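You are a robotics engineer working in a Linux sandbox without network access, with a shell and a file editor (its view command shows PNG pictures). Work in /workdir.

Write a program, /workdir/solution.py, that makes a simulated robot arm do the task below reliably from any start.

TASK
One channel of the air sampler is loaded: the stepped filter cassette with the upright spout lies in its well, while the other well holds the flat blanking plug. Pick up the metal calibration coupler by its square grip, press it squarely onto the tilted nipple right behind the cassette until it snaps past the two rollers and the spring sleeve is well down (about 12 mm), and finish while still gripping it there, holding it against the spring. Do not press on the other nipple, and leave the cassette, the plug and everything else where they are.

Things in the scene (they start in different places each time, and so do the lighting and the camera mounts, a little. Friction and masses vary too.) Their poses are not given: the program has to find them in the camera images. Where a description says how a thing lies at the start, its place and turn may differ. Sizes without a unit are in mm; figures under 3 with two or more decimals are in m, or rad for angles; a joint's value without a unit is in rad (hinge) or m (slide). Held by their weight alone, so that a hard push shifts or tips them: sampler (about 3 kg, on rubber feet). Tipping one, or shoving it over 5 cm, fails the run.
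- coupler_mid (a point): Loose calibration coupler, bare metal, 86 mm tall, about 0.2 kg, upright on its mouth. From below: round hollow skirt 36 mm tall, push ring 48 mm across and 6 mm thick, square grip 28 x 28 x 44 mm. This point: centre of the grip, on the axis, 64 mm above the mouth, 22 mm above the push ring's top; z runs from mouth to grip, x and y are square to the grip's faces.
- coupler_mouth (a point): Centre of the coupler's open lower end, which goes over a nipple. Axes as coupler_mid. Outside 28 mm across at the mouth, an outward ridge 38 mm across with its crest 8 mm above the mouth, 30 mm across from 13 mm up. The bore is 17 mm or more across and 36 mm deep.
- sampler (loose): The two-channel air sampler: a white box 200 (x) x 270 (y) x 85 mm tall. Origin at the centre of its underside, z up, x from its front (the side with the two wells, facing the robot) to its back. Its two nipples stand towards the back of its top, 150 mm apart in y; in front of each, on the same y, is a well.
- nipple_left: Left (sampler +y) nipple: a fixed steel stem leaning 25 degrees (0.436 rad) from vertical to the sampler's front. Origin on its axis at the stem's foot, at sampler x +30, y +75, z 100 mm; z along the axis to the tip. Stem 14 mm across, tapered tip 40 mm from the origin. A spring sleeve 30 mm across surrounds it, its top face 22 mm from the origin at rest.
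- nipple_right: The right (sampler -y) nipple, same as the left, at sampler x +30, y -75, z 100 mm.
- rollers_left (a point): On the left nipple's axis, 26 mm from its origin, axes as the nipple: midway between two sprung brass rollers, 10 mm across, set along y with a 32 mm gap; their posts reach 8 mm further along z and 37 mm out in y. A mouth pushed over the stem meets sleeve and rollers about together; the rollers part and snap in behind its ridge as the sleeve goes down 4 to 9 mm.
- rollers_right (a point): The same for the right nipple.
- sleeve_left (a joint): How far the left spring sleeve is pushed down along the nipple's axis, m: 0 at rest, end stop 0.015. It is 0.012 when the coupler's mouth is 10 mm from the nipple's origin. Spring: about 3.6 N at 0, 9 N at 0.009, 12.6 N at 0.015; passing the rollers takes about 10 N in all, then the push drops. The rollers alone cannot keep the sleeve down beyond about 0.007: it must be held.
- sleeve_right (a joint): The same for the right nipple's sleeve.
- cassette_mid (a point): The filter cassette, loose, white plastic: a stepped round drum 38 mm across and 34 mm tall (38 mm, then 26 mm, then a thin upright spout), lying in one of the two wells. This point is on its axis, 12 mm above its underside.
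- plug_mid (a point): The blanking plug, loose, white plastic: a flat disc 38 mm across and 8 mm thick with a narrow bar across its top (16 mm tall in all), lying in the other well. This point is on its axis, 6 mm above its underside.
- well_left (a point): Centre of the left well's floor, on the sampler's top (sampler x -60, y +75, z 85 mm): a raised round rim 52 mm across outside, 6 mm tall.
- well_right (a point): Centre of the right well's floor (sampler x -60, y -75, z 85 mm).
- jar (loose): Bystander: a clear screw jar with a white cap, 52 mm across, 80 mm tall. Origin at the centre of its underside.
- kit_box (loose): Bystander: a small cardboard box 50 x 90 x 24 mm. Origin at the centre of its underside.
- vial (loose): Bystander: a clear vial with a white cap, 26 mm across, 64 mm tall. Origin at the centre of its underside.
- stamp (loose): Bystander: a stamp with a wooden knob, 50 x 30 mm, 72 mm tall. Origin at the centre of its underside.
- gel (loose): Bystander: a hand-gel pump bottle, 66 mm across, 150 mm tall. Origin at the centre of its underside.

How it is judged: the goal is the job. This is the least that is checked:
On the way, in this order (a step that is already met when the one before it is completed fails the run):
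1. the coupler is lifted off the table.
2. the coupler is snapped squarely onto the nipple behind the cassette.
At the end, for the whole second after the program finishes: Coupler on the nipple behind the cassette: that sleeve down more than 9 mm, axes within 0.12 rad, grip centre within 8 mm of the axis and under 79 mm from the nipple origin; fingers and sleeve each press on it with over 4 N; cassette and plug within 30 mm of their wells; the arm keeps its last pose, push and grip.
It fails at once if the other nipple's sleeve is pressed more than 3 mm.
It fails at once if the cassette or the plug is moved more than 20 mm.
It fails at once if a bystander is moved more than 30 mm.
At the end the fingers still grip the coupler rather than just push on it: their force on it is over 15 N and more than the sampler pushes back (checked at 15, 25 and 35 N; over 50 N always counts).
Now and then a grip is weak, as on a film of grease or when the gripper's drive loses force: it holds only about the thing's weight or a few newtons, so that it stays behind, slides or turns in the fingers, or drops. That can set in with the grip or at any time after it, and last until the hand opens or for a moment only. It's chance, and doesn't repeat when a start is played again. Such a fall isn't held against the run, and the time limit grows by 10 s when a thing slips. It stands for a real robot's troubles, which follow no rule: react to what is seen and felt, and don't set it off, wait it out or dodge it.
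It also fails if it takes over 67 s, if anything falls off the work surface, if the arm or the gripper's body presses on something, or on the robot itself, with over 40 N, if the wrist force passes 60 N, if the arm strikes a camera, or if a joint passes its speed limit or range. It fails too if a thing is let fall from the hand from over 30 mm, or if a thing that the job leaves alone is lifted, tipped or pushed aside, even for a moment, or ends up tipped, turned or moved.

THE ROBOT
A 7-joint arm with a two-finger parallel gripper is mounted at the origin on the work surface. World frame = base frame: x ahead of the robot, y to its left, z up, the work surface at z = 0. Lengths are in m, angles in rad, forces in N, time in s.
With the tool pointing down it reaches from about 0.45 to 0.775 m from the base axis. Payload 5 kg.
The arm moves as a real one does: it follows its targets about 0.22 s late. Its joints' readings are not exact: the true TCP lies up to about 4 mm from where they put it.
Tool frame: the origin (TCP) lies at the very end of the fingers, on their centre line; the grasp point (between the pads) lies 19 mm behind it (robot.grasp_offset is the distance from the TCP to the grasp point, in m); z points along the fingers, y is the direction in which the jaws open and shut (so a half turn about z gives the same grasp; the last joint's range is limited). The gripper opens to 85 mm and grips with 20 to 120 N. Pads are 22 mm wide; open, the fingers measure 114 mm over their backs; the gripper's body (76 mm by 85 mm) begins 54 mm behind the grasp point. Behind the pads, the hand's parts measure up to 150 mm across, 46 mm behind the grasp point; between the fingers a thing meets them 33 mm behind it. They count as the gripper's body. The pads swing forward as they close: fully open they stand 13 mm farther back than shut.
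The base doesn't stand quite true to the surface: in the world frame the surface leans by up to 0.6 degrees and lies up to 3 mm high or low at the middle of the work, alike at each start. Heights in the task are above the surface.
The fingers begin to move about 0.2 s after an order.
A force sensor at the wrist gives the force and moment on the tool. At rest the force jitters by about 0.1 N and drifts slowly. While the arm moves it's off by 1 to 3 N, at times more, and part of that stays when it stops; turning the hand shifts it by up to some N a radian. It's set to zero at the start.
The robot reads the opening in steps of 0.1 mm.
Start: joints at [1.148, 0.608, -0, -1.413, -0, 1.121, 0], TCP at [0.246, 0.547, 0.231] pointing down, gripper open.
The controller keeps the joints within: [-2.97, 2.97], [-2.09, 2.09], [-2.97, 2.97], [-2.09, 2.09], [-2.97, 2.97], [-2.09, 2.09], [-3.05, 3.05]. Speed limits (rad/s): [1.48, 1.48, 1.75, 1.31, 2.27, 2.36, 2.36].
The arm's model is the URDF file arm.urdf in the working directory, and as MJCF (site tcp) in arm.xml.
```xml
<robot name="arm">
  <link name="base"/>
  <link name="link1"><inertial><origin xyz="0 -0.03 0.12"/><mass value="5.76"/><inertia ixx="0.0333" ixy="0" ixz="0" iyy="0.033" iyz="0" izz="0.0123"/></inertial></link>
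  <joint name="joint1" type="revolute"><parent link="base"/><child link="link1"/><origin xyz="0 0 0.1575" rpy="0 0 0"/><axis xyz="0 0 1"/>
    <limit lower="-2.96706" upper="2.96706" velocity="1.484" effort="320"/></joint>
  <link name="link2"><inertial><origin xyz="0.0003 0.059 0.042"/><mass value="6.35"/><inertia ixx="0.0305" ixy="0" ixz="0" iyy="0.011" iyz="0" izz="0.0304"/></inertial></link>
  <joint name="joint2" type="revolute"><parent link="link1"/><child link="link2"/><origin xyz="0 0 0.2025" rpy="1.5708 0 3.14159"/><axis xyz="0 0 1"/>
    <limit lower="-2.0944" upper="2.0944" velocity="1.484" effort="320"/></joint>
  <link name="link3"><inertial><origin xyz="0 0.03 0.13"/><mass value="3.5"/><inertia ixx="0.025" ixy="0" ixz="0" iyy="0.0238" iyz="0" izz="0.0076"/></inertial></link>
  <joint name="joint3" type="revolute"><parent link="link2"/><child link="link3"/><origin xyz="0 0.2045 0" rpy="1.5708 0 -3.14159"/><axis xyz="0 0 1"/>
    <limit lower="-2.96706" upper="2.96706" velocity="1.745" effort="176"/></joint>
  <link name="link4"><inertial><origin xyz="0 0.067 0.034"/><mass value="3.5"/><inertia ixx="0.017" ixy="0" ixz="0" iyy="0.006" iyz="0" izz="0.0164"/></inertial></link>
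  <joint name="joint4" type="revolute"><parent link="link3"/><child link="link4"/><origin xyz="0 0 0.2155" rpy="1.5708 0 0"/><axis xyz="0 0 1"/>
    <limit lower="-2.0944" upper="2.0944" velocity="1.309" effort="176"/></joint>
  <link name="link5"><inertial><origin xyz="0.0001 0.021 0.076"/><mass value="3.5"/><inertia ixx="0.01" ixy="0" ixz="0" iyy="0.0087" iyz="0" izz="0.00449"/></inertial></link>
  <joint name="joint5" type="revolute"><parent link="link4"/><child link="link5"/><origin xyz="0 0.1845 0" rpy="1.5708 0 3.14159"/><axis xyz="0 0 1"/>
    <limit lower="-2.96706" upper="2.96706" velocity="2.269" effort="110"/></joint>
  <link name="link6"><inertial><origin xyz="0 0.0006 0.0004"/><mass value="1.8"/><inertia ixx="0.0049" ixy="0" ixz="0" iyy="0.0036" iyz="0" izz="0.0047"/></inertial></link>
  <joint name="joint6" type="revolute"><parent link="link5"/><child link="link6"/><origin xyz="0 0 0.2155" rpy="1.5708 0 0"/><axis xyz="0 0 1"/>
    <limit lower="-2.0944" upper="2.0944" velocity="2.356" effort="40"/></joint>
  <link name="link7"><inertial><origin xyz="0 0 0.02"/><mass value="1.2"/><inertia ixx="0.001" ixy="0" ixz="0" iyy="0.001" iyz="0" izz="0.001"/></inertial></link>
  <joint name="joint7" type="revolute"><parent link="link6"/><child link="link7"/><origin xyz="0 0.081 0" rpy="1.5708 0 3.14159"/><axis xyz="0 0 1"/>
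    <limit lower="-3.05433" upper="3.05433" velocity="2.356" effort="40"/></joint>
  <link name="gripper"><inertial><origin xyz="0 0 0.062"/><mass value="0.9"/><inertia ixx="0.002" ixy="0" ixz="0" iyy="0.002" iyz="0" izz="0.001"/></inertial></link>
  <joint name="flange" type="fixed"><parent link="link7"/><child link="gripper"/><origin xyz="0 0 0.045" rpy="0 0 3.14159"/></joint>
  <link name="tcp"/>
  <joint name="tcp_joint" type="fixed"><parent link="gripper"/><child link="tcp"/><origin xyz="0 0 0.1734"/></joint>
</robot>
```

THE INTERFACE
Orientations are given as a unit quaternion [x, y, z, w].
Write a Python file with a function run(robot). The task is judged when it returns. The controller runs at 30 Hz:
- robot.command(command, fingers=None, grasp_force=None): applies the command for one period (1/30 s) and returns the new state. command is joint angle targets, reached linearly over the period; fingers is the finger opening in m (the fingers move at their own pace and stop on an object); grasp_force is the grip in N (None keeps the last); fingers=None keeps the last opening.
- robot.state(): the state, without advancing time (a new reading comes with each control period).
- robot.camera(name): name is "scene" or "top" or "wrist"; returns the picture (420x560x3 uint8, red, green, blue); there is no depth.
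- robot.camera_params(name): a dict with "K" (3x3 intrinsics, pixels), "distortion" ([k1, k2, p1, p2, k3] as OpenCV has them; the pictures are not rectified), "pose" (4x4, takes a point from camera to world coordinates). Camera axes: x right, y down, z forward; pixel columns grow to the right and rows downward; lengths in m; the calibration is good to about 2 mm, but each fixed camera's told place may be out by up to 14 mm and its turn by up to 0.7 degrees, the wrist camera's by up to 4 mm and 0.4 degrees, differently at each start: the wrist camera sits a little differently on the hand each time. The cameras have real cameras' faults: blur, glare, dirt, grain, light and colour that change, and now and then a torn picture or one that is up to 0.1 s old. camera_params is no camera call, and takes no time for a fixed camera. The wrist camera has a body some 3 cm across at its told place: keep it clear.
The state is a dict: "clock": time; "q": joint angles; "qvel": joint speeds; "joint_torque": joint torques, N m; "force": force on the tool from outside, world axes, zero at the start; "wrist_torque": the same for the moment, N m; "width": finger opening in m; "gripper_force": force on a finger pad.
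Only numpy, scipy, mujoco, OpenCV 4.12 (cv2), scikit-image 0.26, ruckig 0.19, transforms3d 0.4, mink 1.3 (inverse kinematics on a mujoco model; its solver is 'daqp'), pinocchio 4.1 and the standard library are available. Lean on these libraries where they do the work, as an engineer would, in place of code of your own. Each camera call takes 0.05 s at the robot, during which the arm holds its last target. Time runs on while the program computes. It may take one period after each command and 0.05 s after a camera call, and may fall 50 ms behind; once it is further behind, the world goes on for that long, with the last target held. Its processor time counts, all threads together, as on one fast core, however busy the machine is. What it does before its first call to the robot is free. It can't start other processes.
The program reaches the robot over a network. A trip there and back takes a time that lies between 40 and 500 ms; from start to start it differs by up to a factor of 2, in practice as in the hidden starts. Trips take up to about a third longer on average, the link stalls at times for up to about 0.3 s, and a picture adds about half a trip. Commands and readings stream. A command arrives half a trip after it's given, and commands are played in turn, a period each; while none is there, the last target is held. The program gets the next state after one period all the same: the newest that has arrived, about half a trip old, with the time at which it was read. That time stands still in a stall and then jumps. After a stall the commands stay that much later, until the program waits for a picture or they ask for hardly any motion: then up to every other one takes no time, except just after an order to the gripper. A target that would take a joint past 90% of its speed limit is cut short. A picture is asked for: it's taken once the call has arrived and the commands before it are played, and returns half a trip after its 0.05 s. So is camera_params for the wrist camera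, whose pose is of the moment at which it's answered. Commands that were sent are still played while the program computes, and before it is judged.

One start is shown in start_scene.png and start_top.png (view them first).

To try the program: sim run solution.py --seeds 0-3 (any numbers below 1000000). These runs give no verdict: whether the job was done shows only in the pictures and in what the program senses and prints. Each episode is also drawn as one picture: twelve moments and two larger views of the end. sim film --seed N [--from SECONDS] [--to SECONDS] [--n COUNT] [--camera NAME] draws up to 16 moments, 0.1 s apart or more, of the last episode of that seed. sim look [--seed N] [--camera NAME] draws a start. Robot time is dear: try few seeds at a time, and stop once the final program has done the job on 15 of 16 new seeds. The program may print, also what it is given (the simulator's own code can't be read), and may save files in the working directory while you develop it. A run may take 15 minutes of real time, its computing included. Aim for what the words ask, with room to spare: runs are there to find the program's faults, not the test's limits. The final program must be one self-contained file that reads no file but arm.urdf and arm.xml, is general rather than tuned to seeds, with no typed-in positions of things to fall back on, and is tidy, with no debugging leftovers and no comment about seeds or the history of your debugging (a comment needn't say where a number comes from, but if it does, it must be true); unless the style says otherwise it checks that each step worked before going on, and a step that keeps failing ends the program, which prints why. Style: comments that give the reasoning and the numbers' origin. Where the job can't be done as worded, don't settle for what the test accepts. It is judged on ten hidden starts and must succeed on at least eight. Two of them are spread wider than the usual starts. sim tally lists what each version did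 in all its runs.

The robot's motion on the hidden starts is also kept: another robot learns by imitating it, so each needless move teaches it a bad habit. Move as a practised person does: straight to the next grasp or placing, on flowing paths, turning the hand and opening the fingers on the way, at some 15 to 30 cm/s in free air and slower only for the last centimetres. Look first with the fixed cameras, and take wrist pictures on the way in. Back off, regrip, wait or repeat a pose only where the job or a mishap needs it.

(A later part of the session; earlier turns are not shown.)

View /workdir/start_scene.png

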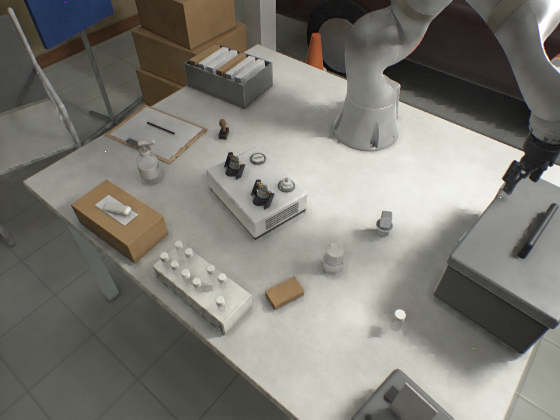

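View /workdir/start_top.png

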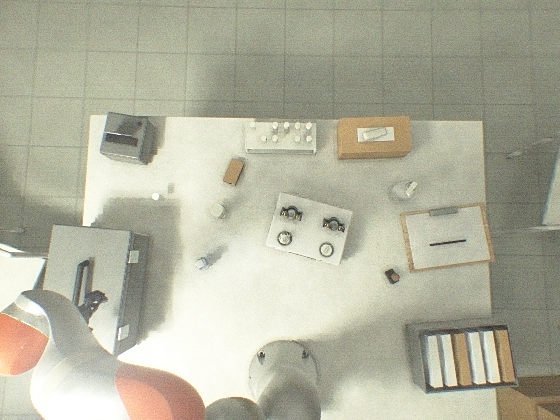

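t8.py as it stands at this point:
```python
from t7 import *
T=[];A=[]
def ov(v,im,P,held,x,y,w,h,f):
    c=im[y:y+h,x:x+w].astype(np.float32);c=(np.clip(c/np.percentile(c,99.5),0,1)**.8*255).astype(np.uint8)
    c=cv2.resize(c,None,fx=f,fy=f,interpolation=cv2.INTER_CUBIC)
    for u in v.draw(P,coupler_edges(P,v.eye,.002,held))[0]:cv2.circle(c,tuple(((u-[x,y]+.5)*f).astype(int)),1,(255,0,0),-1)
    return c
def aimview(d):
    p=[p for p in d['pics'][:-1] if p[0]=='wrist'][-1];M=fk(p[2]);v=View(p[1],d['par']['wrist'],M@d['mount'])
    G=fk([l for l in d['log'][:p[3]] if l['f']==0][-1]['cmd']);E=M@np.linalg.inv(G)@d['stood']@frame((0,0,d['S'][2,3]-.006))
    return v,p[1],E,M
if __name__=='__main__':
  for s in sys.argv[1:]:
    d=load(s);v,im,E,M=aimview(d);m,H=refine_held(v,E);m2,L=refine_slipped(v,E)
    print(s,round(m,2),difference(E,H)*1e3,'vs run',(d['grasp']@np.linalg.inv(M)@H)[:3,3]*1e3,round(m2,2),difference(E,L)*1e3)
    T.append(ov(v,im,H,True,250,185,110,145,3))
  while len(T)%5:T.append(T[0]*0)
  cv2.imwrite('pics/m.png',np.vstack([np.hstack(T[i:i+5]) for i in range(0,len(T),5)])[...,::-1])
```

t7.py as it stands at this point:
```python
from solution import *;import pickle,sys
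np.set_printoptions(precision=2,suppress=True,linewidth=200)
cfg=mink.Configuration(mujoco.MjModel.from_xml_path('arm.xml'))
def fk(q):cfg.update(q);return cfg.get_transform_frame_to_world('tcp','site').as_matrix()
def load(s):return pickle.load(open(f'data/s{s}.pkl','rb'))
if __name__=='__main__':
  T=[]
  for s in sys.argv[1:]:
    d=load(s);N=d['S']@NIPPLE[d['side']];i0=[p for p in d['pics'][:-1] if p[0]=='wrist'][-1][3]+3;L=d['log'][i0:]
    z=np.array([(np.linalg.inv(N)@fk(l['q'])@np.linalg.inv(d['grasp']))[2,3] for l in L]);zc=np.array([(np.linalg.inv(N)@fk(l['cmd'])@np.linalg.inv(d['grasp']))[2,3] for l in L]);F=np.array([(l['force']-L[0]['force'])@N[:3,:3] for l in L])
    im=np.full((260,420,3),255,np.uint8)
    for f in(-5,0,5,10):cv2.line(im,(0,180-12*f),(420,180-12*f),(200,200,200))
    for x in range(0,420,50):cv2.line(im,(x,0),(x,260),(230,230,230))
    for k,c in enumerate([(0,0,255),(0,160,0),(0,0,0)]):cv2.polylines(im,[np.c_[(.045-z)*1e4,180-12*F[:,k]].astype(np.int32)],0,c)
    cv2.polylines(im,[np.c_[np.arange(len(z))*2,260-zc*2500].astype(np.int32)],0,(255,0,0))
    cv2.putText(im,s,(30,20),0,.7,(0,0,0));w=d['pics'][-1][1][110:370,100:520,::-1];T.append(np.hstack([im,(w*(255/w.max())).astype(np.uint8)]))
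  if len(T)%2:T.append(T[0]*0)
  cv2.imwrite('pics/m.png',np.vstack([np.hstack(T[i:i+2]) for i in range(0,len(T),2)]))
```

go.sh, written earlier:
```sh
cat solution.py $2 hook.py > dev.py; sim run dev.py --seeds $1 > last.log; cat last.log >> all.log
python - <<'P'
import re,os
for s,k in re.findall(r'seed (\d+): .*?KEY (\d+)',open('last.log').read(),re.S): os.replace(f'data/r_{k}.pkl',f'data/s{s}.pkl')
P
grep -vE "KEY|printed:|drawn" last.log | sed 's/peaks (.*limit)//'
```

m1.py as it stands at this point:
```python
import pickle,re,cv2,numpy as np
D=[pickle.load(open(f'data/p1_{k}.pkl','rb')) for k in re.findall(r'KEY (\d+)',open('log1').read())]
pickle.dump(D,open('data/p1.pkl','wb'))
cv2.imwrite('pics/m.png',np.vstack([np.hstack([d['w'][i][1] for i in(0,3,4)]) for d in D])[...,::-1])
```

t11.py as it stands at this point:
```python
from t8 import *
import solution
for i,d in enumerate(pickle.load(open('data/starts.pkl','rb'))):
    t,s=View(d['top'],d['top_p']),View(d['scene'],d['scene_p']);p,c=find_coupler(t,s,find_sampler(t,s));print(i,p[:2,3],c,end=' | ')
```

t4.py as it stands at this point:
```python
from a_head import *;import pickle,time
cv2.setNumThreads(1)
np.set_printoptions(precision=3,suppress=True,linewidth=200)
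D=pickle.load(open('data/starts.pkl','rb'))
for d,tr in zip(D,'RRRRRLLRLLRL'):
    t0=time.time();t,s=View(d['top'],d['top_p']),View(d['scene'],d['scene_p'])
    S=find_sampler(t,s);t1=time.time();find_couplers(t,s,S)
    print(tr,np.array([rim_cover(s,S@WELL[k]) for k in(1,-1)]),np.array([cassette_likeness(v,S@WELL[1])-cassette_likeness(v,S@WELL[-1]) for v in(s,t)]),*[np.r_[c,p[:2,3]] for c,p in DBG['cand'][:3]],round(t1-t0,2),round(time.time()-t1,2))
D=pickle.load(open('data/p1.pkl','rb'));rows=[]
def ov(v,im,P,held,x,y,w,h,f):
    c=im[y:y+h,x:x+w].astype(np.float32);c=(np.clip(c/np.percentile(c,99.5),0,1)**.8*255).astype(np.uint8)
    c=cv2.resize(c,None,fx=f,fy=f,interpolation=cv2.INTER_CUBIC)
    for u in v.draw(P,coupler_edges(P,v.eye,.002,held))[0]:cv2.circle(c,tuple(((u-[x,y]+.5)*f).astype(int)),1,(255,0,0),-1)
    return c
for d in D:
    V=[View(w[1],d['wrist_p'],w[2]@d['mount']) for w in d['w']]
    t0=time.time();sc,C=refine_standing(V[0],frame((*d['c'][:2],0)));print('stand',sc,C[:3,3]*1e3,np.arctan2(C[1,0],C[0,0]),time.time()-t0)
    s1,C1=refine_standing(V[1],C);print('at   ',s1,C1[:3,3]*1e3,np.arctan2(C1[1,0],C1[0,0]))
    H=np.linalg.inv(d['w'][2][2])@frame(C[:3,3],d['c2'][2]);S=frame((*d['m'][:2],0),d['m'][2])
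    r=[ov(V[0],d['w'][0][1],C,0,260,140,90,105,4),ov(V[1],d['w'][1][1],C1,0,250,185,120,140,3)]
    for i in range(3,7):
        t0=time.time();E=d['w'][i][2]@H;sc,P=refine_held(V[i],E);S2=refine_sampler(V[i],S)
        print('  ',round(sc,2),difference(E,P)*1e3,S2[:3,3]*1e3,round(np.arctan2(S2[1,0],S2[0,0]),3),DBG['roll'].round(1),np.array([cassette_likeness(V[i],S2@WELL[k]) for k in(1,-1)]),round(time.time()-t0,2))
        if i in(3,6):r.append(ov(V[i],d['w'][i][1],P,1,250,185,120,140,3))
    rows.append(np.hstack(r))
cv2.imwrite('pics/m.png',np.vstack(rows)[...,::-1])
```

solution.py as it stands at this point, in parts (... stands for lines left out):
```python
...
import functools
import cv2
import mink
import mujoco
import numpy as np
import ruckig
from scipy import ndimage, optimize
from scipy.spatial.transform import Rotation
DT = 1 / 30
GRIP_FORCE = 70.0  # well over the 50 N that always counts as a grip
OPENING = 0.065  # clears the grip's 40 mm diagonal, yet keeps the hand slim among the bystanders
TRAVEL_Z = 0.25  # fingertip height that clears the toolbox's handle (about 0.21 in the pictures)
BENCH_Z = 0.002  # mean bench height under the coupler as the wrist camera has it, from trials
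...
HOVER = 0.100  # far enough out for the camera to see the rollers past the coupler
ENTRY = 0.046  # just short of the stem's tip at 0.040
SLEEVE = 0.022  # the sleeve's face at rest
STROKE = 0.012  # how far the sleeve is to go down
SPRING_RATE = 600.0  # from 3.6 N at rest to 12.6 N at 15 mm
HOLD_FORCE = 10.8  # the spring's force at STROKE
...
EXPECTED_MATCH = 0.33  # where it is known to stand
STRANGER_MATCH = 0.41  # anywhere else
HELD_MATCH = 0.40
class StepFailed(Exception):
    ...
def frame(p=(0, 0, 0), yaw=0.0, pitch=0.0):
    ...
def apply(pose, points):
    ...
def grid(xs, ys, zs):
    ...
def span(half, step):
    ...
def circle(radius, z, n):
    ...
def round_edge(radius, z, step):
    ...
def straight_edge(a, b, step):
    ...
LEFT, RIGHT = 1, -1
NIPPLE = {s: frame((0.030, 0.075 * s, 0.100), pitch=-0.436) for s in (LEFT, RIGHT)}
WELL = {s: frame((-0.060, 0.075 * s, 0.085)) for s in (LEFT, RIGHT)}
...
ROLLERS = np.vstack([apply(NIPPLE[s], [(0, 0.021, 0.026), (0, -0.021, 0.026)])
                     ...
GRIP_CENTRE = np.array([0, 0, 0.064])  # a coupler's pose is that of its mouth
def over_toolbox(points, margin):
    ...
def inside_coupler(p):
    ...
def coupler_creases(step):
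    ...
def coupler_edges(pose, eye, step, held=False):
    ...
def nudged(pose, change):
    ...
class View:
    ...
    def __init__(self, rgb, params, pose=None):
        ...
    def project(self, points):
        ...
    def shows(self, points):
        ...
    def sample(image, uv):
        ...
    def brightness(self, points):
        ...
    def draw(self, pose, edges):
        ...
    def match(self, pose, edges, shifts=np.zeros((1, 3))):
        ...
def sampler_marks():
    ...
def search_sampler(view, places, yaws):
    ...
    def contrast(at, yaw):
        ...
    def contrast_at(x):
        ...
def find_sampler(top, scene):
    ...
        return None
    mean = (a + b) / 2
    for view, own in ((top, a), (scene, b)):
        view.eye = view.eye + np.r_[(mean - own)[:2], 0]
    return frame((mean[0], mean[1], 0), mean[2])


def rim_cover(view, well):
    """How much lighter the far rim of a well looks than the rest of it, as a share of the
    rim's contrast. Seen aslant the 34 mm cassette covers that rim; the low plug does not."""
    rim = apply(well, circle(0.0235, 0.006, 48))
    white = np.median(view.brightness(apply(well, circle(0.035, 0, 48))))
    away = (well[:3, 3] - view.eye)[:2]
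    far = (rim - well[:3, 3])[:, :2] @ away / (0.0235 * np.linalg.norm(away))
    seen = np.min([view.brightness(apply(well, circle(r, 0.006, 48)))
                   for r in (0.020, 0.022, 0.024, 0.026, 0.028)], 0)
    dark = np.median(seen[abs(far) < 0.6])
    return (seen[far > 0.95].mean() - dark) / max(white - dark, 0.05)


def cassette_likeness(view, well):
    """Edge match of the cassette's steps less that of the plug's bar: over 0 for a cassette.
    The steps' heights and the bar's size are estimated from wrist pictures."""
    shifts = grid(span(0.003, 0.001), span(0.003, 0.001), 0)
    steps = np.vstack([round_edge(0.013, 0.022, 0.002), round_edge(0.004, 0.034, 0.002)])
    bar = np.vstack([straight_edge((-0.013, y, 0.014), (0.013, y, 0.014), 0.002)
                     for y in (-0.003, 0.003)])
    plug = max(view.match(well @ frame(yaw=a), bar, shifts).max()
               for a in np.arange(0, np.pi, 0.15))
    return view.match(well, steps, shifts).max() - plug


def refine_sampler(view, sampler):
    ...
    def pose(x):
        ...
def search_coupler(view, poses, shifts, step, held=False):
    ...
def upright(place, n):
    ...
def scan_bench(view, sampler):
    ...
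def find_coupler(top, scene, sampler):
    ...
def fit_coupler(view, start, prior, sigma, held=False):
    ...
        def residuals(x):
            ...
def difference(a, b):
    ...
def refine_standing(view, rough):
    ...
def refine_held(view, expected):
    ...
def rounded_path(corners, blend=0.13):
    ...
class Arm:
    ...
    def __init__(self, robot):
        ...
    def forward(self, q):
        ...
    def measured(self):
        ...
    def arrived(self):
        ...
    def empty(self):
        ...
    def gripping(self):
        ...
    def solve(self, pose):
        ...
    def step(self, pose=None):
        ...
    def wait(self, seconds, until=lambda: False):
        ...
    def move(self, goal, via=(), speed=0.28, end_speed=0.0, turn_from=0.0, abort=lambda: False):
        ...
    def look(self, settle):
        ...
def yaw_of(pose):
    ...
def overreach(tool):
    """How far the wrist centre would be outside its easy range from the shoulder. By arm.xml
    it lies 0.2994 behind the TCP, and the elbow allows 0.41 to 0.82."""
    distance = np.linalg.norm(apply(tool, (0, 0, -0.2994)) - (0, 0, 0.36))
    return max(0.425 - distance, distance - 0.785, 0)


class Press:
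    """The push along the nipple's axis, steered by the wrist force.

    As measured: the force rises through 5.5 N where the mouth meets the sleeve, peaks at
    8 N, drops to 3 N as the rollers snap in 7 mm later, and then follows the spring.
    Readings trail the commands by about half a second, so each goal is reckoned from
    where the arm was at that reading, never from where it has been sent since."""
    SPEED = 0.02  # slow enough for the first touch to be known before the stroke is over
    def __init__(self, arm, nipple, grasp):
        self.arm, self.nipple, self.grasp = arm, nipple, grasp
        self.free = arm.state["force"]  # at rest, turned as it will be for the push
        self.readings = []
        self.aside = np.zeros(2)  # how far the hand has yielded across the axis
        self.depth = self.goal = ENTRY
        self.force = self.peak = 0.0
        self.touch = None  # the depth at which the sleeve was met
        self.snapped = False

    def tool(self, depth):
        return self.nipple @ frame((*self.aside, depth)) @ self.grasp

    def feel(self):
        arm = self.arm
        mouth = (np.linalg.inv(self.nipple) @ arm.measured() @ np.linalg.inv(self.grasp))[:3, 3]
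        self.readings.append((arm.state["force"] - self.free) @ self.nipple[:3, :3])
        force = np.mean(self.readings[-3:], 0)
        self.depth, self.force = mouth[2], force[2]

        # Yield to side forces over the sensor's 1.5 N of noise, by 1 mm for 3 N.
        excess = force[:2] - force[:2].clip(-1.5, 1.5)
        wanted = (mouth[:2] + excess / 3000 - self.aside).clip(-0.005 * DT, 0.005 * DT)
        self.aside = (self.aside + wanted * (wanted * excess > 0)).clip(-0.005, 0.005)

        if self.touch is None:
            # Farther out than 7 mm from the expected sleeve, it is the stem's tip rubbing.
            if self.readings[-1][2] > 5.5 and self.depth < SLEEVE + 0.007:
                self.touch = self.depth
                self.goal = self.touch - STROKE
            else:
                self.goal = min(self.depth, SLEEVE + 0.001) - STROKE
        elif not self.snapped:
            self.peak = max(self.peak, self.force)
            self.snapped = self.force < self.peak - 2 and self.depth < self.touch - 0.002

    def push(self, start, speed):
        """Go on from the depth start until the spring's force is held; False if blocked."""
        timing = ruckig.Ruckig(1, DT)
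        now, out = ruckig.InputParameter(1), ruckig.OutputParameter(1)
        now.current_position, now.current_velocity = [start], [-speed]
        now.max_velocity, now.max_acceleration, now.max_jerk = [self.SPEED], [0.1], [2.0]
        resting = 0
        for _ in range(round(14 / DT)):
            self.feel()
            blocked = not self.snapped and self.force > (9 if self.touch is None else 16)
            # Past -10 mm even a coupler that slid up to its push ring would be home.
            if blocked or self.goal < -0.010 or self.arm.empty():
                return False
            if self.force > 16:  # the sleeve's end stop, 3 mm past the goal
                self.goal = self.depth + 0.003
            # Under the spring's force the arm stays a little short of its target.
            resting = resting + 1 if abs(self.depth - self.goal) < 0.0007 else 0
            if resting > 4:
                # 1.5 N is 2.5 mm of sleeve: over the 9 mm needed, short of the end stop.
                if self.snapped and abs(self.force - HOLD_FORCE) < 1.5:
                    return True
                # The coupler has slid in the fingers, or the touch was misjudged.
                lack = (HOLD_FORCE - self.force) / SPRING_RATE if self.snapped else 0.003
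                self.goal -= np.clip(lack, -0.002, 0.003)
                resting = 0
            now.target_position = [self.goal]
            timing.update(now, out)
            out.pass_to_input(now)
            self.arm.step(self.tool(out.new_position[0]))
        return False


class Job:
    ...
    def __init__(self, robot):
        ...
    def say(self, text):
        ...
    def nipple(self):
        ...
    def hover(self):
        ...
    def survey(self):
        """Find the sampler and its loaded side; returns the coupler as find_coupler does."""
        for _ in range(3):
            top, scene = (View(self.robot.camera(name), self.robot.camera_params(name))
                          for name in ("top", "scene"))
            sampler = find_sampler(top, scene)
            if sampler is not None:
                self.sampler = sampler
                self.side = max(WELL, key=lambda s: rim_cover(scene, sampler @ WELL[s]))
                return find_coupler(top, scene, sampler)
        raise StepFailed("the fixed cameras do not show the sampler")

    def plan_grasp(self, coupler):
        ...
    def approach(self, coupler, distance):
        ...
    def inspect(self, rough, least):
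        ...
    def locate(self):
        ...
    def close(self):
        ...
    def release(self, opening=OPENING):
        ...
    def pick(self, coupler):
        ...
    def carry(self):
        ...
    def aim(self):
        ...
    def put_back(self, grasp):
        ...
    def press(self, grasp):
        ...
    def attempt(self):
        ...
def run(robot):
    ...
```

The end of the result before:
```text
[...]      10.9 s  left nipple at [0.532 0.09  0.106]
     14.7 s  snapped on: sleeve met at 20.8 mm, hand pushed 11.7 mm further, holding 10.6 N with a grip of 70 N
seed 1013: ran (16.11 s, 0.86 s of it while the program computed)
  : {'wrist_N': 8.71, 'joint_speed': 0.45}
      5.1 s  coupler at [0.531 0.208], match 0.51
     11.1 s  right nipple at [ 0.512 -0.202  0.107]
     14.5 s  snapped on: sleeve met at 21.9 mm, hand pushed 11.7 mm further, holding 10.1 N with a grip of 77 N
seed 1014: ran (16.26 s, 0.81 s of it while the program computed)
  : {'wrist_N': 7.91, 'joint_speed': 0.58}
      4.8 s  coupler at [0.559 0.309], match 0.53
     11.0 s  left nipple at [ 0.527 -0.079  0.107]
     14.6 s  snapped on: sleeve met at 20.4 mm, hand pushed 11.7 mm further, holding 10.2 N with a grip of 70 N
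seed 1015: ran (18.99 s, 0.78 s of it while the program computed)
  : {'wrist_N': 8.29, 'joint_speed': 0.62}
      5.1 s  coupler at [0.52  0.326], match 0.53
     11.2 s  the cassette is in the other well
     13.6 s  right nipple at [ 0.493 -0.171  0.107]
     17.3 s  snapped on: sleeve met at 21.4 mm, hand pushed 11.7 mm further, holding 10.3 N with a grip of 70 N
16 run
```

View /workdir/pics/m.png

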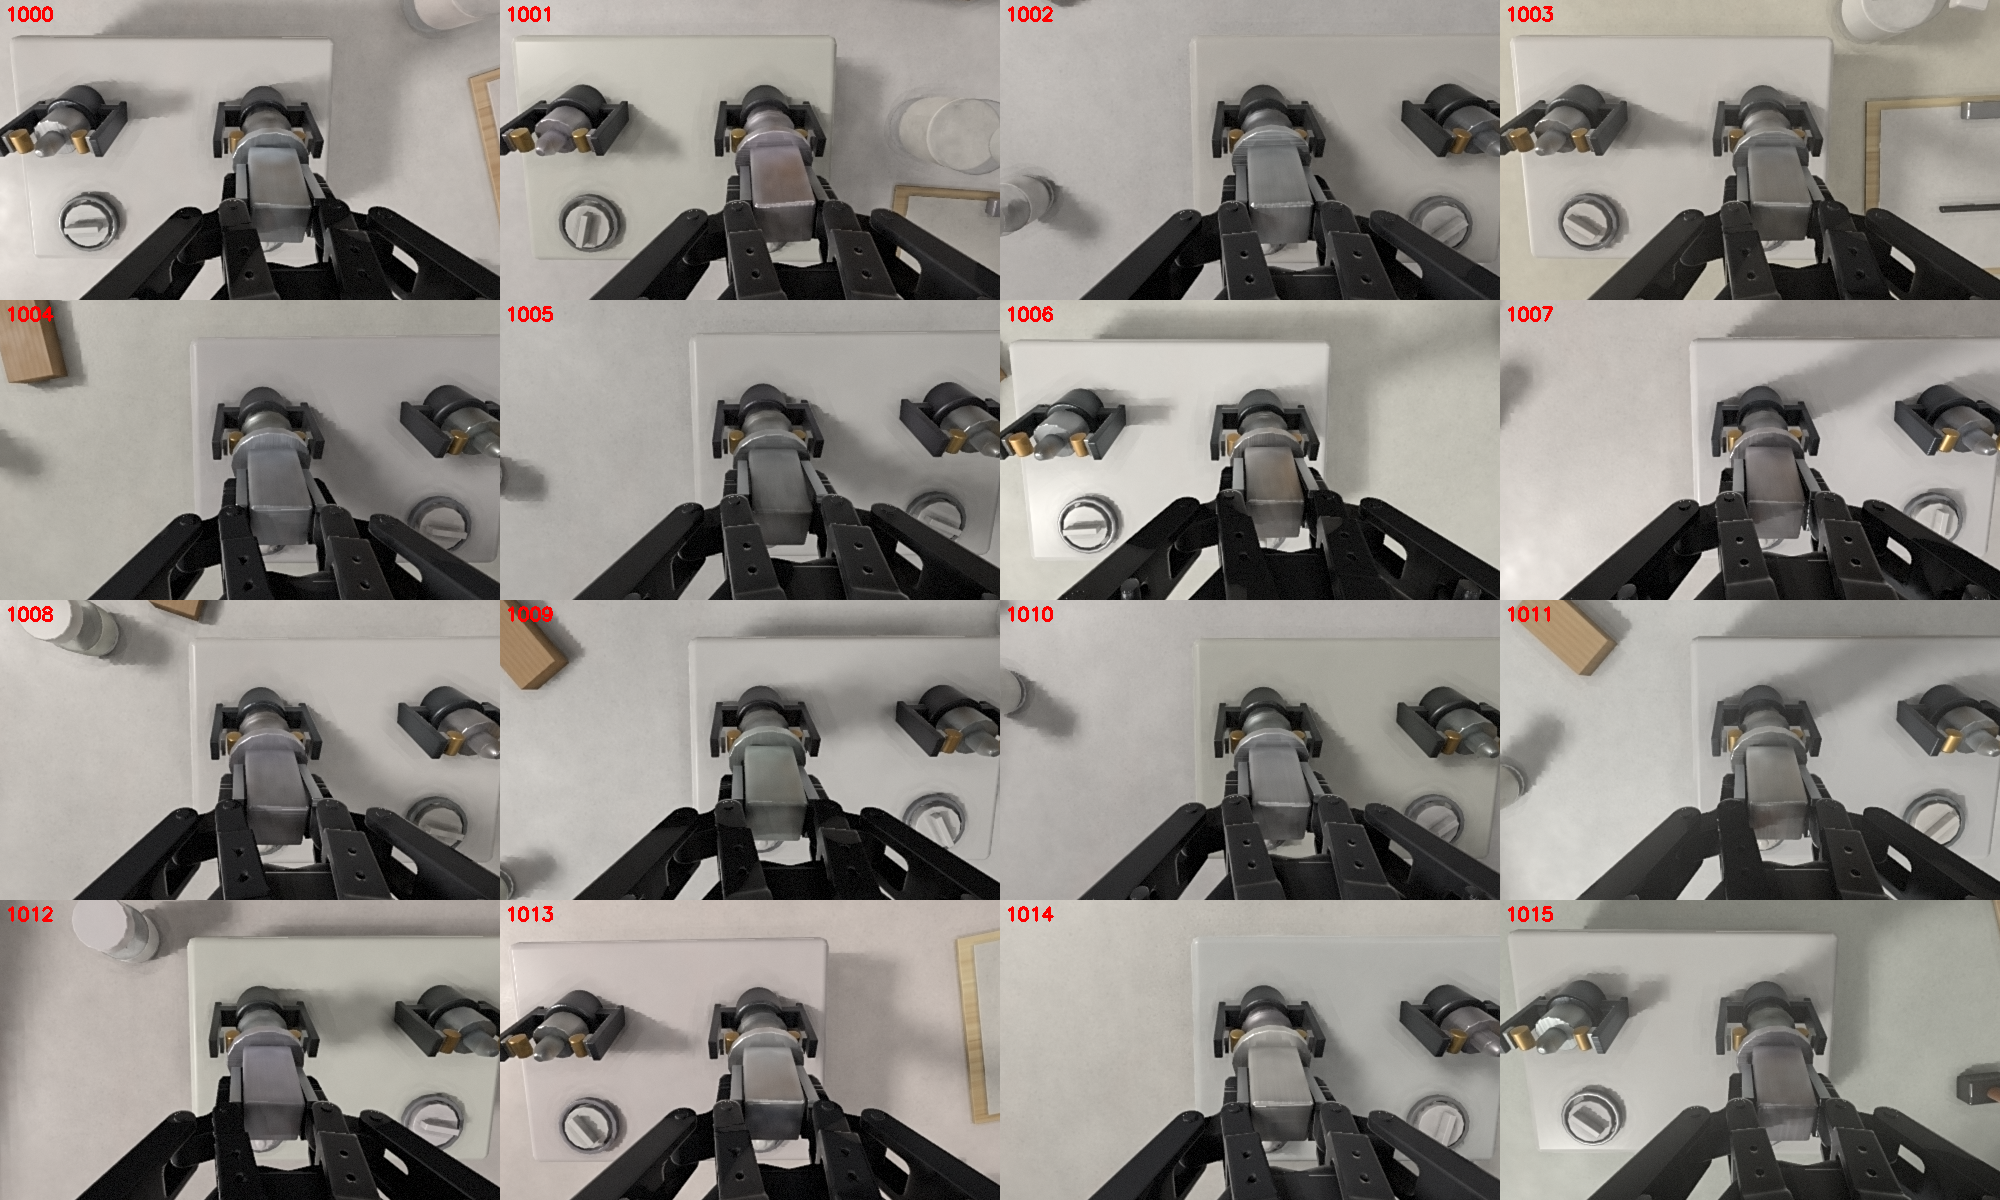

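```bash
cd /workdir; for s in 1006-1007 1011 1015; do bash go.sh $s; done; cat > t13.py <<'E'
from t8 import *
d=load(1006);N=d['S']@NIPPLE[d['side']];i0=[p for p in d['pics'] if p[0]=='wrist'][1][3];L=d['log'][i0:]
for l in L[45:115:2]:print(round(l['clock'],2),*[round((np.linalg.inv(N)@fk(l[k])@np.linalg.inv(d['grasp']))[2,3]*1e3,1) for k in('cmd','q')],(l['force']-L[0]['force'])@N[:3,:3])
d=load(1011);d['pics']=d['pics'][:5];v,im,E,M=aimview(d);sl,H=refine_held(v,E);print(sl,difference(E,H)*1e3)
sh=grid(span(.006,.001),span(.005,.001),0)@E[:3,:3].T;_,P=search_coupler(v,[E],sh,.002,True);m,P=fit_coupler(v,P,E,(.004,.004,.0015,.004,.004,.03),True);print(m,difference(E,P)*1e3)
top=np.hstack([ov(v,im,X,h,240,170,130,170,3) for X,h in((E,1),(P,1),(H,0))])
T=[]
for s in(1007,1015):
    d=load(s);t,sc=[View(p[1],d['par'][p[0]]) for p in d['pics'][:2]];S=find_sampler(t,sc);print([rim_cover(sc,S@WELL[k]) for k in(1,-1)])
    T.append(np.hstack([cv2.resize(cv2.getRectSubPix(p[1],(30,30),tuple(v.project((S@WELL[k])[:3,3]))),(292,292),interpolation=cv2.INTER_CUBIC) for v,p in((sc,d['pics'][1]),(t,d['pics'][0])) for k in(1,-1)]))
cv2.imwrite('pics/m.png',np.vstack([top[:,:1168]]+T)[...,::-1])
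E
python t13.py
```

View /workdir/pics/m.png

```text
seed 1006: stopped at 14.66 s: the force at the wrist passed 60 N (14.66 s, 0.78 s of it while the program computed)
  : {'wrist_N': 62.41, 'joint_speed': 0.41}
      4.6 s  coupler at [0.51  0.341], match 0.55
     10.8 s  right nipple at [ 0.637 -0.118  0.104]
seed 1007: ran (20.33 s, 0.82 s of it while the program computed)
  : {'wrist_N': 7.99, 'joint_speed': 0.44}
      4.8 s  coupler at [0.456 0.379], match 0.55
     11.3 s  the cassette is in the other well
     13.5 s  left nipple at [ 0.543 -0.07   0.106]
     16.9 s  snapped on: sleeve met at 21.8 mm, hand pushed 11.8 mm further, holding 10.2 N with a grip of 70 N
     16.9 s  done
    after [-0.1 -0.  -0.1] 70
2 run
seed 1011: ran (17.88 s, 0.85 s of it while the program computed)
  : {'wrist_N': 7.92, 'joint_speed': 0.4}
      4.6 s  coupler at [0.466 0.367], match 0.59
     10.7 s  left nipple at [ 0.598 -0.02   0.107]
     14.2 s  snapped on: sleeve met at 20.6 mm, hand pushed 11.7 mm further, holding 9.9 N with a grip of 70 N
     14.2 s  done
    after [ 0.2 -0.1  0.3] 70
1 run
seed 1015: ran (20.97 s, 0.74 s of it while the program computed)
  : {'wrist_N': 8.19, 'joint_speed': 0.62}
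      5.0 s  coupler at [0.52  0.326], match 0.53
     11.1 s  the cassette is in the other well
     13.4 s  right nipple at [ 0.493 -0.171  0.107]
     17.1 s  snapped on: sleeve met at 22.0 mm, hand pushed 11.8 mm further, holding 10.1 N with a grip of 70 N
     17.1 s  done
    after [-0.1  3.6  0.2] 70
1 run
12.25 34.4 45.6 [ 0.45 -0.13  0.33]
12.31 33.0 44.4 [ 0.19 -0.02  0.22]
12.38 31.7 42.8 [ 0.19 -0.33  0.4 ]
12.45 30.4 41.4 [ 0.15 -0.35  0.45]
12.51 29.0 40.2 [ 0.24 -0.34  0.41]
12.58 27.7 38.7 [ 0.12 -0.45  0.08]
12.65 26.4 37.4 [ 0.02 -0.26  0.28]
12.71 25.0 36.2 [ 0.24 -0.25  0.36]
12.78 23.7 34.7 [ 0.29 -0.24  0.4 ]
12.84 22.4 33.6 [ 0.66 -0.16  0.01]
12.92 21.0 32.1 [ 0.31 -0.32  0.21]
12.98 19.7 30.7 [ 0.29 -0.13  0.26]
13.05 18.4 29.4 [ 0.21 -0.22 -0.2 ]
13.12 17.0 28.1 [ 0.27 -0.35  0.24]
13.18 15.7 26.9 [ 0.06 -0.29  0.29]
13.23 14.5 25.8 [-0.09  2.51  2.03]
13.23 13.7 25.8 [-0.09  2.51  2.03]
13.23 13.4 25.8 [-0.09  2.51  2.03]
13.23 13.4 25.8 [-0.09  2.51  2.03]
13.51 13.4 20.4 [-0.15  1.11  4.96]
13.58 13.3 19.2 [0.55 0.78 3.55]
13.65 12.8 18.5 [0.35 0.93 3.  ]
13.72 11.8 18.2 [0.31 1.26 2.66]
13.78 10.6 17.8 [0.16 1.13 3.27]
13.82 9.2 17.5 [0.25 1.39 3.58]
13.92 7.9 16.3 [0.4 1.3 6.4]
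13.98 6.6 15.5 [0.15 0.27 8.55]
14.04 5.4 14.8 [ 0.22 -0.45  9.2 ]
14.11 4.7 14.3 [ 0.39 -1.41  9.64]
14.17 4.4 13.9 [ 0.31 -1.67  9.82]
14.25 4.3 13.4 [ 0.29 -1.78  9.96]
14.28 4.3 13.1 [ 0.24 -1.96 10.25]
14.36 4.3 12.2 [ 0.01 -2.07 10.63]
14.44 4.3 11.0 [-0.04 -2.09 11.59]
False [-0.22  1.63 -0.4  -0.02  0.08 -0.45]
0.8221405 [-0.22  1.63 -0.4  -0.02  0.08 -0.45]
[np.float32(0.6129616), np.float32(0.85358346)]
[np.float32(0.5407734), np.float32(0.44562626)]
```

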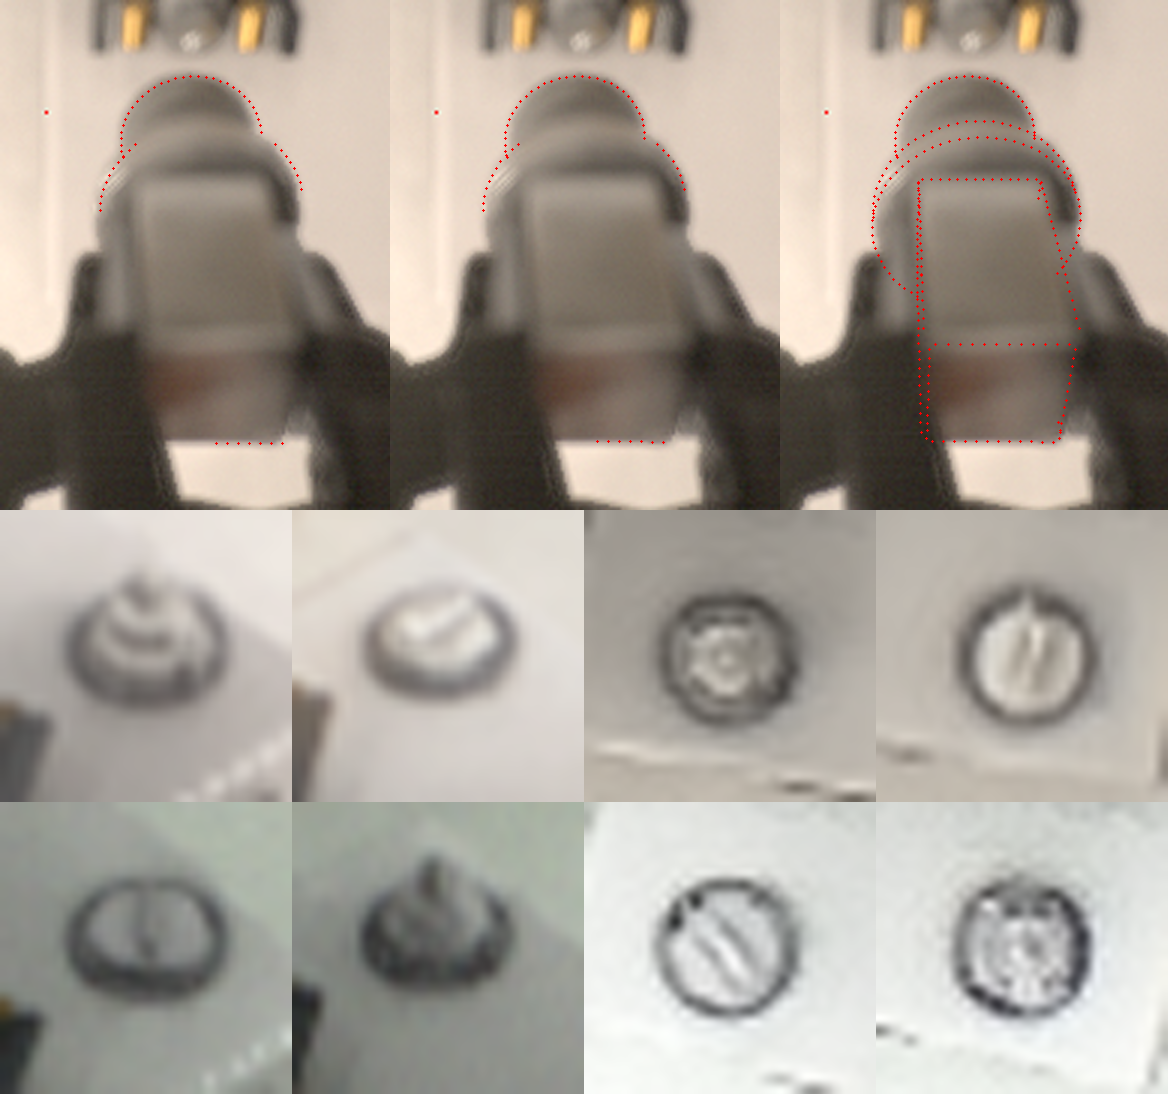

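```bash
cd /workdir; cat > t14.py <<'E'
from t7 import *
X=[(str(i),View(d['top'],d['top_p']),View(d['scene'],d['scene_p']),1 if c=='L' else -1) for i,(d,c) in enumerate(zip(pickle.load(open('data/starts.pkl','rb')),'RRRRRLLRLLRL'))]
for s in list(range(12,20))+[1006,1007,1011,1015]:
    d=load(s);X.append((s,*[View(p[1],d['par'][p[0]]) for p in d['pics'][:2]],d['side']))
def centre(v,W):
    sh=grid(span(.006,.00075),span(.006,.00075),0);r=apply(W,circle(.023,.004,32))
    return frame(sh[v.brightness(r+sh[:,None]).mean(1).argmin()])@W
def feats(t,s,W):
    Wt=centre(t,W);P=grid(span(.012,.002),span(.012,.002),.014);P=P[np.hypot(P[:,0],P[:,1])<.0125]
    coh=np.linalg.norm(t.sample(t.direction,t.project(apply(Wt,P))).mean(0))
    g=t.sample(t.gradient,t.project(apply(Wt,P)));z=g[:,0]+1j*g[:,1];coh2=abs((z*z).sum())/(abs(z)**2).sum()
    w=np.median(t.brightness(apply(Wt,circle(.035,0,32))));k=np.median(t.brightness(apply(Wt,circle(.023,.004,32))))
    ins=(w-t.brightness(apply(Wt,circle(.014,.01,32))).mean())/(w-k)
    tip=s.project(apply(W,circle(.004,.036,12)));rim=s.project(apply(W,circle(.027,.003,32)))
    gt=s.sample(s.gradient,tip);gr=np.linalg.norm(s.sample(s.gradient,rim),axis=1).mean()
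    up=s.project(apply(W,[0,0,.03]))-s.project(W[:3,3]);up/=np.linalg.norm(up)
    a=(W[:3,3]-s.eye);a[2]=0;a=a/np.linalg.norm(a)@W[:3,:3];e=round_edge(.028,.006,.001);e=e[e[:,:3]@a>.028*.9]
    return np.array([rim_cover(s,W),-coh,-coh2,ins,abs(gt@[-up[1],up[0]]).mean()/gr,-s.match(W,e)[0]])
F=[]
for n,t,s,side in X:
    S=find_sampler(t,s);F.append(feats(t,s,S@WELL[side])-feats(t,s,S@WELL[-side]));print(n,side,F[-1])
F=np.array(F);print(F.mean(0),F.std(0),F.mean(0)/F.std(0))
E
python t14.py
cat > t15.py <<'E'
from t7 import *
C={}
for s in [0,1,2,4]+list(range(6,20))+[1007,1011,1015]:
    d=load(s);N=d['S']@NIPPLE[d['side']];i0=[p for p in d['pics'][:-1] if p[0]=='wrist'][-1][3];L=d['log'][i0:]
    z=np.array([(np.linalg.inv(N)@fk(l['q'])@np.linalg.inv(d['grasp']))[2,3] for l in L]);F=np.array([(l['force']-L[0]['force'])@N[:3,2] for l in L])
    i=np.argmax((F>5.5)&(z<.029));t=np.interp(5.5,F[i-1:i+1],z[i-1:i+1]);j=np.argmax(z<t-.0113);k=z[:j]<.046;C[s]=(z[:j][k]-t,F[:j][k])
pickle.dump(C,open('data/curves.pkl','wb'))
for u in [8,6,5,4,3,2,1,.5,0,-.5,-1,-2,-3,-4,-5,-6,-7,-8,-9,-10,-11]:
    f=np.array([np.interp(-u*1e-3,-z,F) for z,F in C.values()]);print(u,np.percentile(f,[0,10,50,90,100]))
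E
python t15.py
```

```text
0 -1 [0.5  0.14 0.06 0.09 0.15 1.03]
1 -1 [ 0.2  -0.07 -0.07  0.33  0.1   0.2 ]
2 -1 [ 0.33 -0.26 -0.37  0.18  0.01  0.63]
3 -1 [0.33 0.35 0.38 0.05 0.3  0.63]
4 -1 [ 0.41 -0.01  0.02  0.21  0.32  1.12]
5 1 [ 0.27  0.   -0.28  0.16  0.24  0.78]
6 1 [0.15 0.02 0.01 0.21 0.12 0.32]
7 -1 [ 0.5  -0.26 -0.62  0.25  0.28  0.87]
8 1 [ 0.06  0.12 -0.32  0.29  0.22  0.29]
9 1 [ 0.14 -0.2  -0.31  0.28  0.25  0.91]
10 -1 [ 0.24 -0.1  -0.66  0.27  0.15  0.71]
11 1 [ 0.32  0.12 -0.07  0.21  0.23  0.92]
12 -1 [ 0.59 -0.04 -0.11  0.21  0.15  0.95]
13 -1 [ 0.33  0.16 -0.01  0.27  0.21  1.3 ]
14 1 [ 0.39  0.04 -0.19  0.35  0.34  0.39]
15 1 [ 0.42  0.09 -0.1   0.26  0.21  1.06]
16 -1 [ 0.42 -0.02 -0.05  0.27 -0.05  0.7 ]
17 1 [ 0.18 -0.2  -0.12  0.21  0.09  0.19]
18 1 [ 0.33 -0.16 -0.51  0.32  0.31  1.34]
19 1 [ 0.19 -0.07 -0.21  0.33  0.18  0.4 ]
1006 -1 [ 0.03 -0.02 -0.39  0.21  0.18  0.66]
1007 1 [-0.24  0.06  0.42  0.49  0.21 -0.  ]
1011 1 [ 0.76  0.15  0.1   0.22 -0.01  0.7 ]
1015 -1 [-0.1   0.31  0.22  0.27  0.46  1.05]
[ 0.28  0.01 -0.13  0.25  0.19  0.72] [0.21 0.16 0.27 0.09 0.11 0.36] [ 1.32  0.04 -0.49  2.87  1.71  2.01]
8 [-0.29 -0.23  0.08  0.5   0.9 ]
6 [-0.35 -0.25  0.08  0.43  0.78]
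5 [-0.2  -0.07  0.13  0.43  0.73]
4 [-0.22 -0.09  0.13  0.76  1.  ]
3 [-0.16 -0.05  0.25  1.82  2.01]
2 [-0.04  0.09  0.51  2.18  2.44]
1 [0.67 1.36 2.07 2.79 2.96]
0.5 [2.37 2.53 3.25 3.77 4.16]
0 [5.5 5.5 5.5 5.5 5.5]
-0.5 [6.89 7.11 7.66 8.24 8.28]
-1 [7.54 7.94 8.18 8.66 8.95]
-2 [7.31 7.66 7.84 8.37 8.91]
-3 [6.23 6.34 6.82 7.5  7.85]
-4 [5.19 5.46 5.75 6.38 6.86]
-5 [4.05 4.27 4.79 5.37 6.13]
-6 [3.14 3.26 3.76 4.41 5.19]
-7 [2.64 2.73 3.29 4.11 4.31]
-8 [3.42 3.76 4.81 5.52 5.98]
-9 [5.97 6.52 8.03 8.71 9.26]
-10 [ 7.72  8.35  8.9   9.85 10.01]
-11 [ 7.73  9.2   9.46 10.21 10.42]
```

```bash
cd /workdir; python - <<'E'
s=open('solution.py').read()
def rep(a,b):
    global s
    assert s.count(a)==1,(a,s.count(a));s=s.replace(a,b)
def between(a,b,new):
    global s
    i=s.index(a);j=s.index(b,i);s=s[:i]+new+s[j:]
between("def rim_cover","def cassette_likeness",'''def looks_loaded(top, scene, well):
    """How much a well seems to hold the cassette in the fixed cameras, to compare the two."""
    # From above, the cassette's steps shade each other, while the flat plug is evenly white.
    shifts = grid(span(0.006, 0.00075), span(0.006, 0.00075), 0)
    rim = top.brightness(apply(well, circle(0.023, 0.004, 32)) + shifts[:, None])
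    best = rim.mean(1).argmin()
    white = np.median(top.brightness(apply(well, circle(0.035, 0, 32)) + shifts[best]))
    step = top.brightness(apply(well, circle(0.014, 0.010, 32)) + shifts[best]).mean()
    shading = (white - step) / max(white - np.median(rim[best]), 0.05)
    # Seen aslant, the 34 mm cassette hides the well's far rim; the low plug does not.
    away = (well[:3, 3] - scene.eye) @ well[:3, :2]
    edge = round_edge(0.028, 0.006, 0.001)
    far_rim = edge[edge[:, :2] @ away > 0.025 * np.linalg.norm(away)]
    return shading - 0.2 * scene.match(well, far_rim)[0]  # weighted by their scatter in trials


''')
rep("rim_cover(scene, sampler @ WELL[s])","looks_loaded(top, scene, sampler @ WELL[s])")
between("class Press:","    SPEED =",'''def sleeve_depth(depths, forces):
    """Where the mouth met the sleeve, from the push felt at each depth so far.

    The whole measured profile is matched, since a stall of the link can hide any one part
    of it: the push peaks at 8 N, drops to 3 N as the rollers snap in, then follows the
    spring. Of the depths that fit, the outermost is taken, because stopping short is
    harmless and the end stop is not. Before any contact that is just ahead of the mouth."""
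    past = np.array([-6, -4, -1.5, -0.5, 0.5, 1.5, 7, 8, 9, 11, 15]) / 1000
    least = [-1, -1, -1, 2.4, 6.8, 7.3, 2.2, 3.4, 6.0, 8.5, 11]
    most = [1.2, 2.5, 3, 4.2, 8.5, 9.2, 4.3, 6.0, 9.3, 10.5, 13.5]  # a roller may rub first
    guesses = np.arange(SLEEVE + 0.007, -0.001, -0.00025)
    travel = guesses[:, None] - depths
    misfit = forces - np.clip(forces, np.interp(travel, past, least), np.interp(travel, past, most))
    cost = (misfit.clip(-2, 2) ** 2).sum(1)
    # The profile's margins put the outermost fit about 0.5 mm early.
    return guesses[np.argmax(cost < cost.min() + 0.5)] - 0.0005


class Press:
    """The push along the nipple's axis, steered by the wrist force.

    Readings trail the commands by about half a second, so each goal is reckoned from
    where the arm was at that reading, never from where it has been sent since."""

''')
between("        self.depth = self.goal = ENTRY","    def tool(self",'''        self.profile = []  # (depth, push) on the way in
        self.depth = self.goal = ENTRY
        self.force = 0.0
        self.touch = SLEEVE  # the depth at which the sleeve was met, or will be at the earliest
        self.snapped = False

''')
between("        if self.touch is None:\n","    def push(self",'''        if not self.snapped and (not self.profile or self.depth < self.profile[-1][0] - 0.0002):
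            self.profile.append((self.depth, self.readings[-1][2]))
            self.touch = sleeve_depth(*np.transpose(self.profile))
            self.goal = self.touch - STROKE
            self.snapped = self.touch - self.depth > 0.009  # the rollers are in by 9 mm

''')
rep("blocked = not self.snapped and self.force > (9 if self.touch is None else 16)","""# The snap takes about 10 N; well before the sleeve there should be next to nothing.
            blocked = not self.snapped and self.force > (9 if self.depth > SLEEVE + 0.007 else 16)""")
rep('''                lack = (HOLD_FORCE - self.force) / SPRING_RATE if self.snapped else 0.003
                self.goal -= np.clip(lack, -0.002, 0.003)
''','''                self.goal -= np.clip((HOLD_FORCE - self.force) / SPRING_RATE, -0.002, 0.003)
''')
rep("if self.snapped and abs(self.force - HOLD_FORCE)","if abs(self.force - HOLD_FORCE)")
rep("if resting > 4:","if self.snapped and resting > 4:")
open('solution.py','w').write(s)
E
cat > t16.py <<'E'
from t7 import *
C=pickle.load(open('data/curves.pkl','rb'))
def sim(z,F,t):
    P=[];lo=9
    for d,f in zip(z+t,F):
        if not P or d<P[-1][0]-.0002:
            P.append((d,f));e=sleeve_depth(*np.transpose(P));lo=min(lo,e)
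            if e-d>.009:break
    return (e-t)*1e3,(lo-t)*1e3
print('plain',np.percentile([sim(z,F,.022) for z,F in C.values()],[0,50,100],axis=0).T)
for w in(.003,.006,.008):
  for off in(-1,0,1.5):
    print(w,off,np.percentile([sim(z[k],F[k]+off,t) for z,F in C.values() for t in(.019,.025) for a in np.arange(-.009,.004,.001) for k in[(z<a)|(z>a+w)]],[0,5,50,95,100],axis=0).T.ravel())
# weak grip: plateau at f for 7 mm before the profile goes on
for f in(2,3,5,7):
    o=[]
    for z,F in C.values():
        i=np.argmax((F>f)&(z<.003));p=z[i]-np.arange(0,.007,.00066);o.append(sim(np.r_[z[:i],p,z[i:]-.007]+.007,np.r_[F[:i],p*0+f,F[i:]],.015))
    print('slide',f,np.percentile(o,[0,50,100],axis=0).T.ravel())
E
python t16.py; awk 'length>100{print FNR}' solution.py
```

```text
plain [[-0.5  -0.5  -0.25]
 [-0.5  -0.5  -0.25]]
0.003 -1 [-0.75 -0.75 -0.5  -0.25 -0.   -4.   -0.75 -0.5  -0.25 -0.  ]
0.003 0 [-0.5  -0.5  -0.25  0.25  0.5  -0.5  -0.5  -0.25  0.25  0.5 ]
0.003 1.5 [-0.75 -0.5  -0.25 -0.    9.   -3.   -1.25 -0.25 -0.    2.25]
0.006 -1 [-9.25 -0.75 -0.5  -0.   -0.   -9.25 -6.81 -0.5  -0.   -0.  ]
0.006 0 [-0.5  -0.5  -0.25  0.25  7.25 -0.5  -0.5  -0.25  0.25  7.25]
0.006 1.5 [-0.75 -0.5  -0.    8.    8.75 -4.   -2.   -0.25  0.5   8.75]
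0.008 -1 [-9.5  -8.75 -0.5  -0.    7.75 -9.5  -8.94 -0.5  -0.    7.75]
0.008 0 [-0.5  -0.5  -0.25  3.87  8.25 -0.5  -0.5  -0.25  3.31  8.25]
0.008 1.5 [-0.75 -0.5  -0.    8.5   9.   -3.75 -2.   -0.    8.5   9.  ]
slide 2 [-0.5  -0.25 -0.25 -0.5  -0.25 -0.25]
slide 3 [-0.5  -0.25 -0.25 -0.5  -0.25 -0.25]
slide 5 [6.5  7.5  9.   5.   5.25 5.75]
slide 7 [6.25 6.75 9.25 5.5  6.25 6.25]
```

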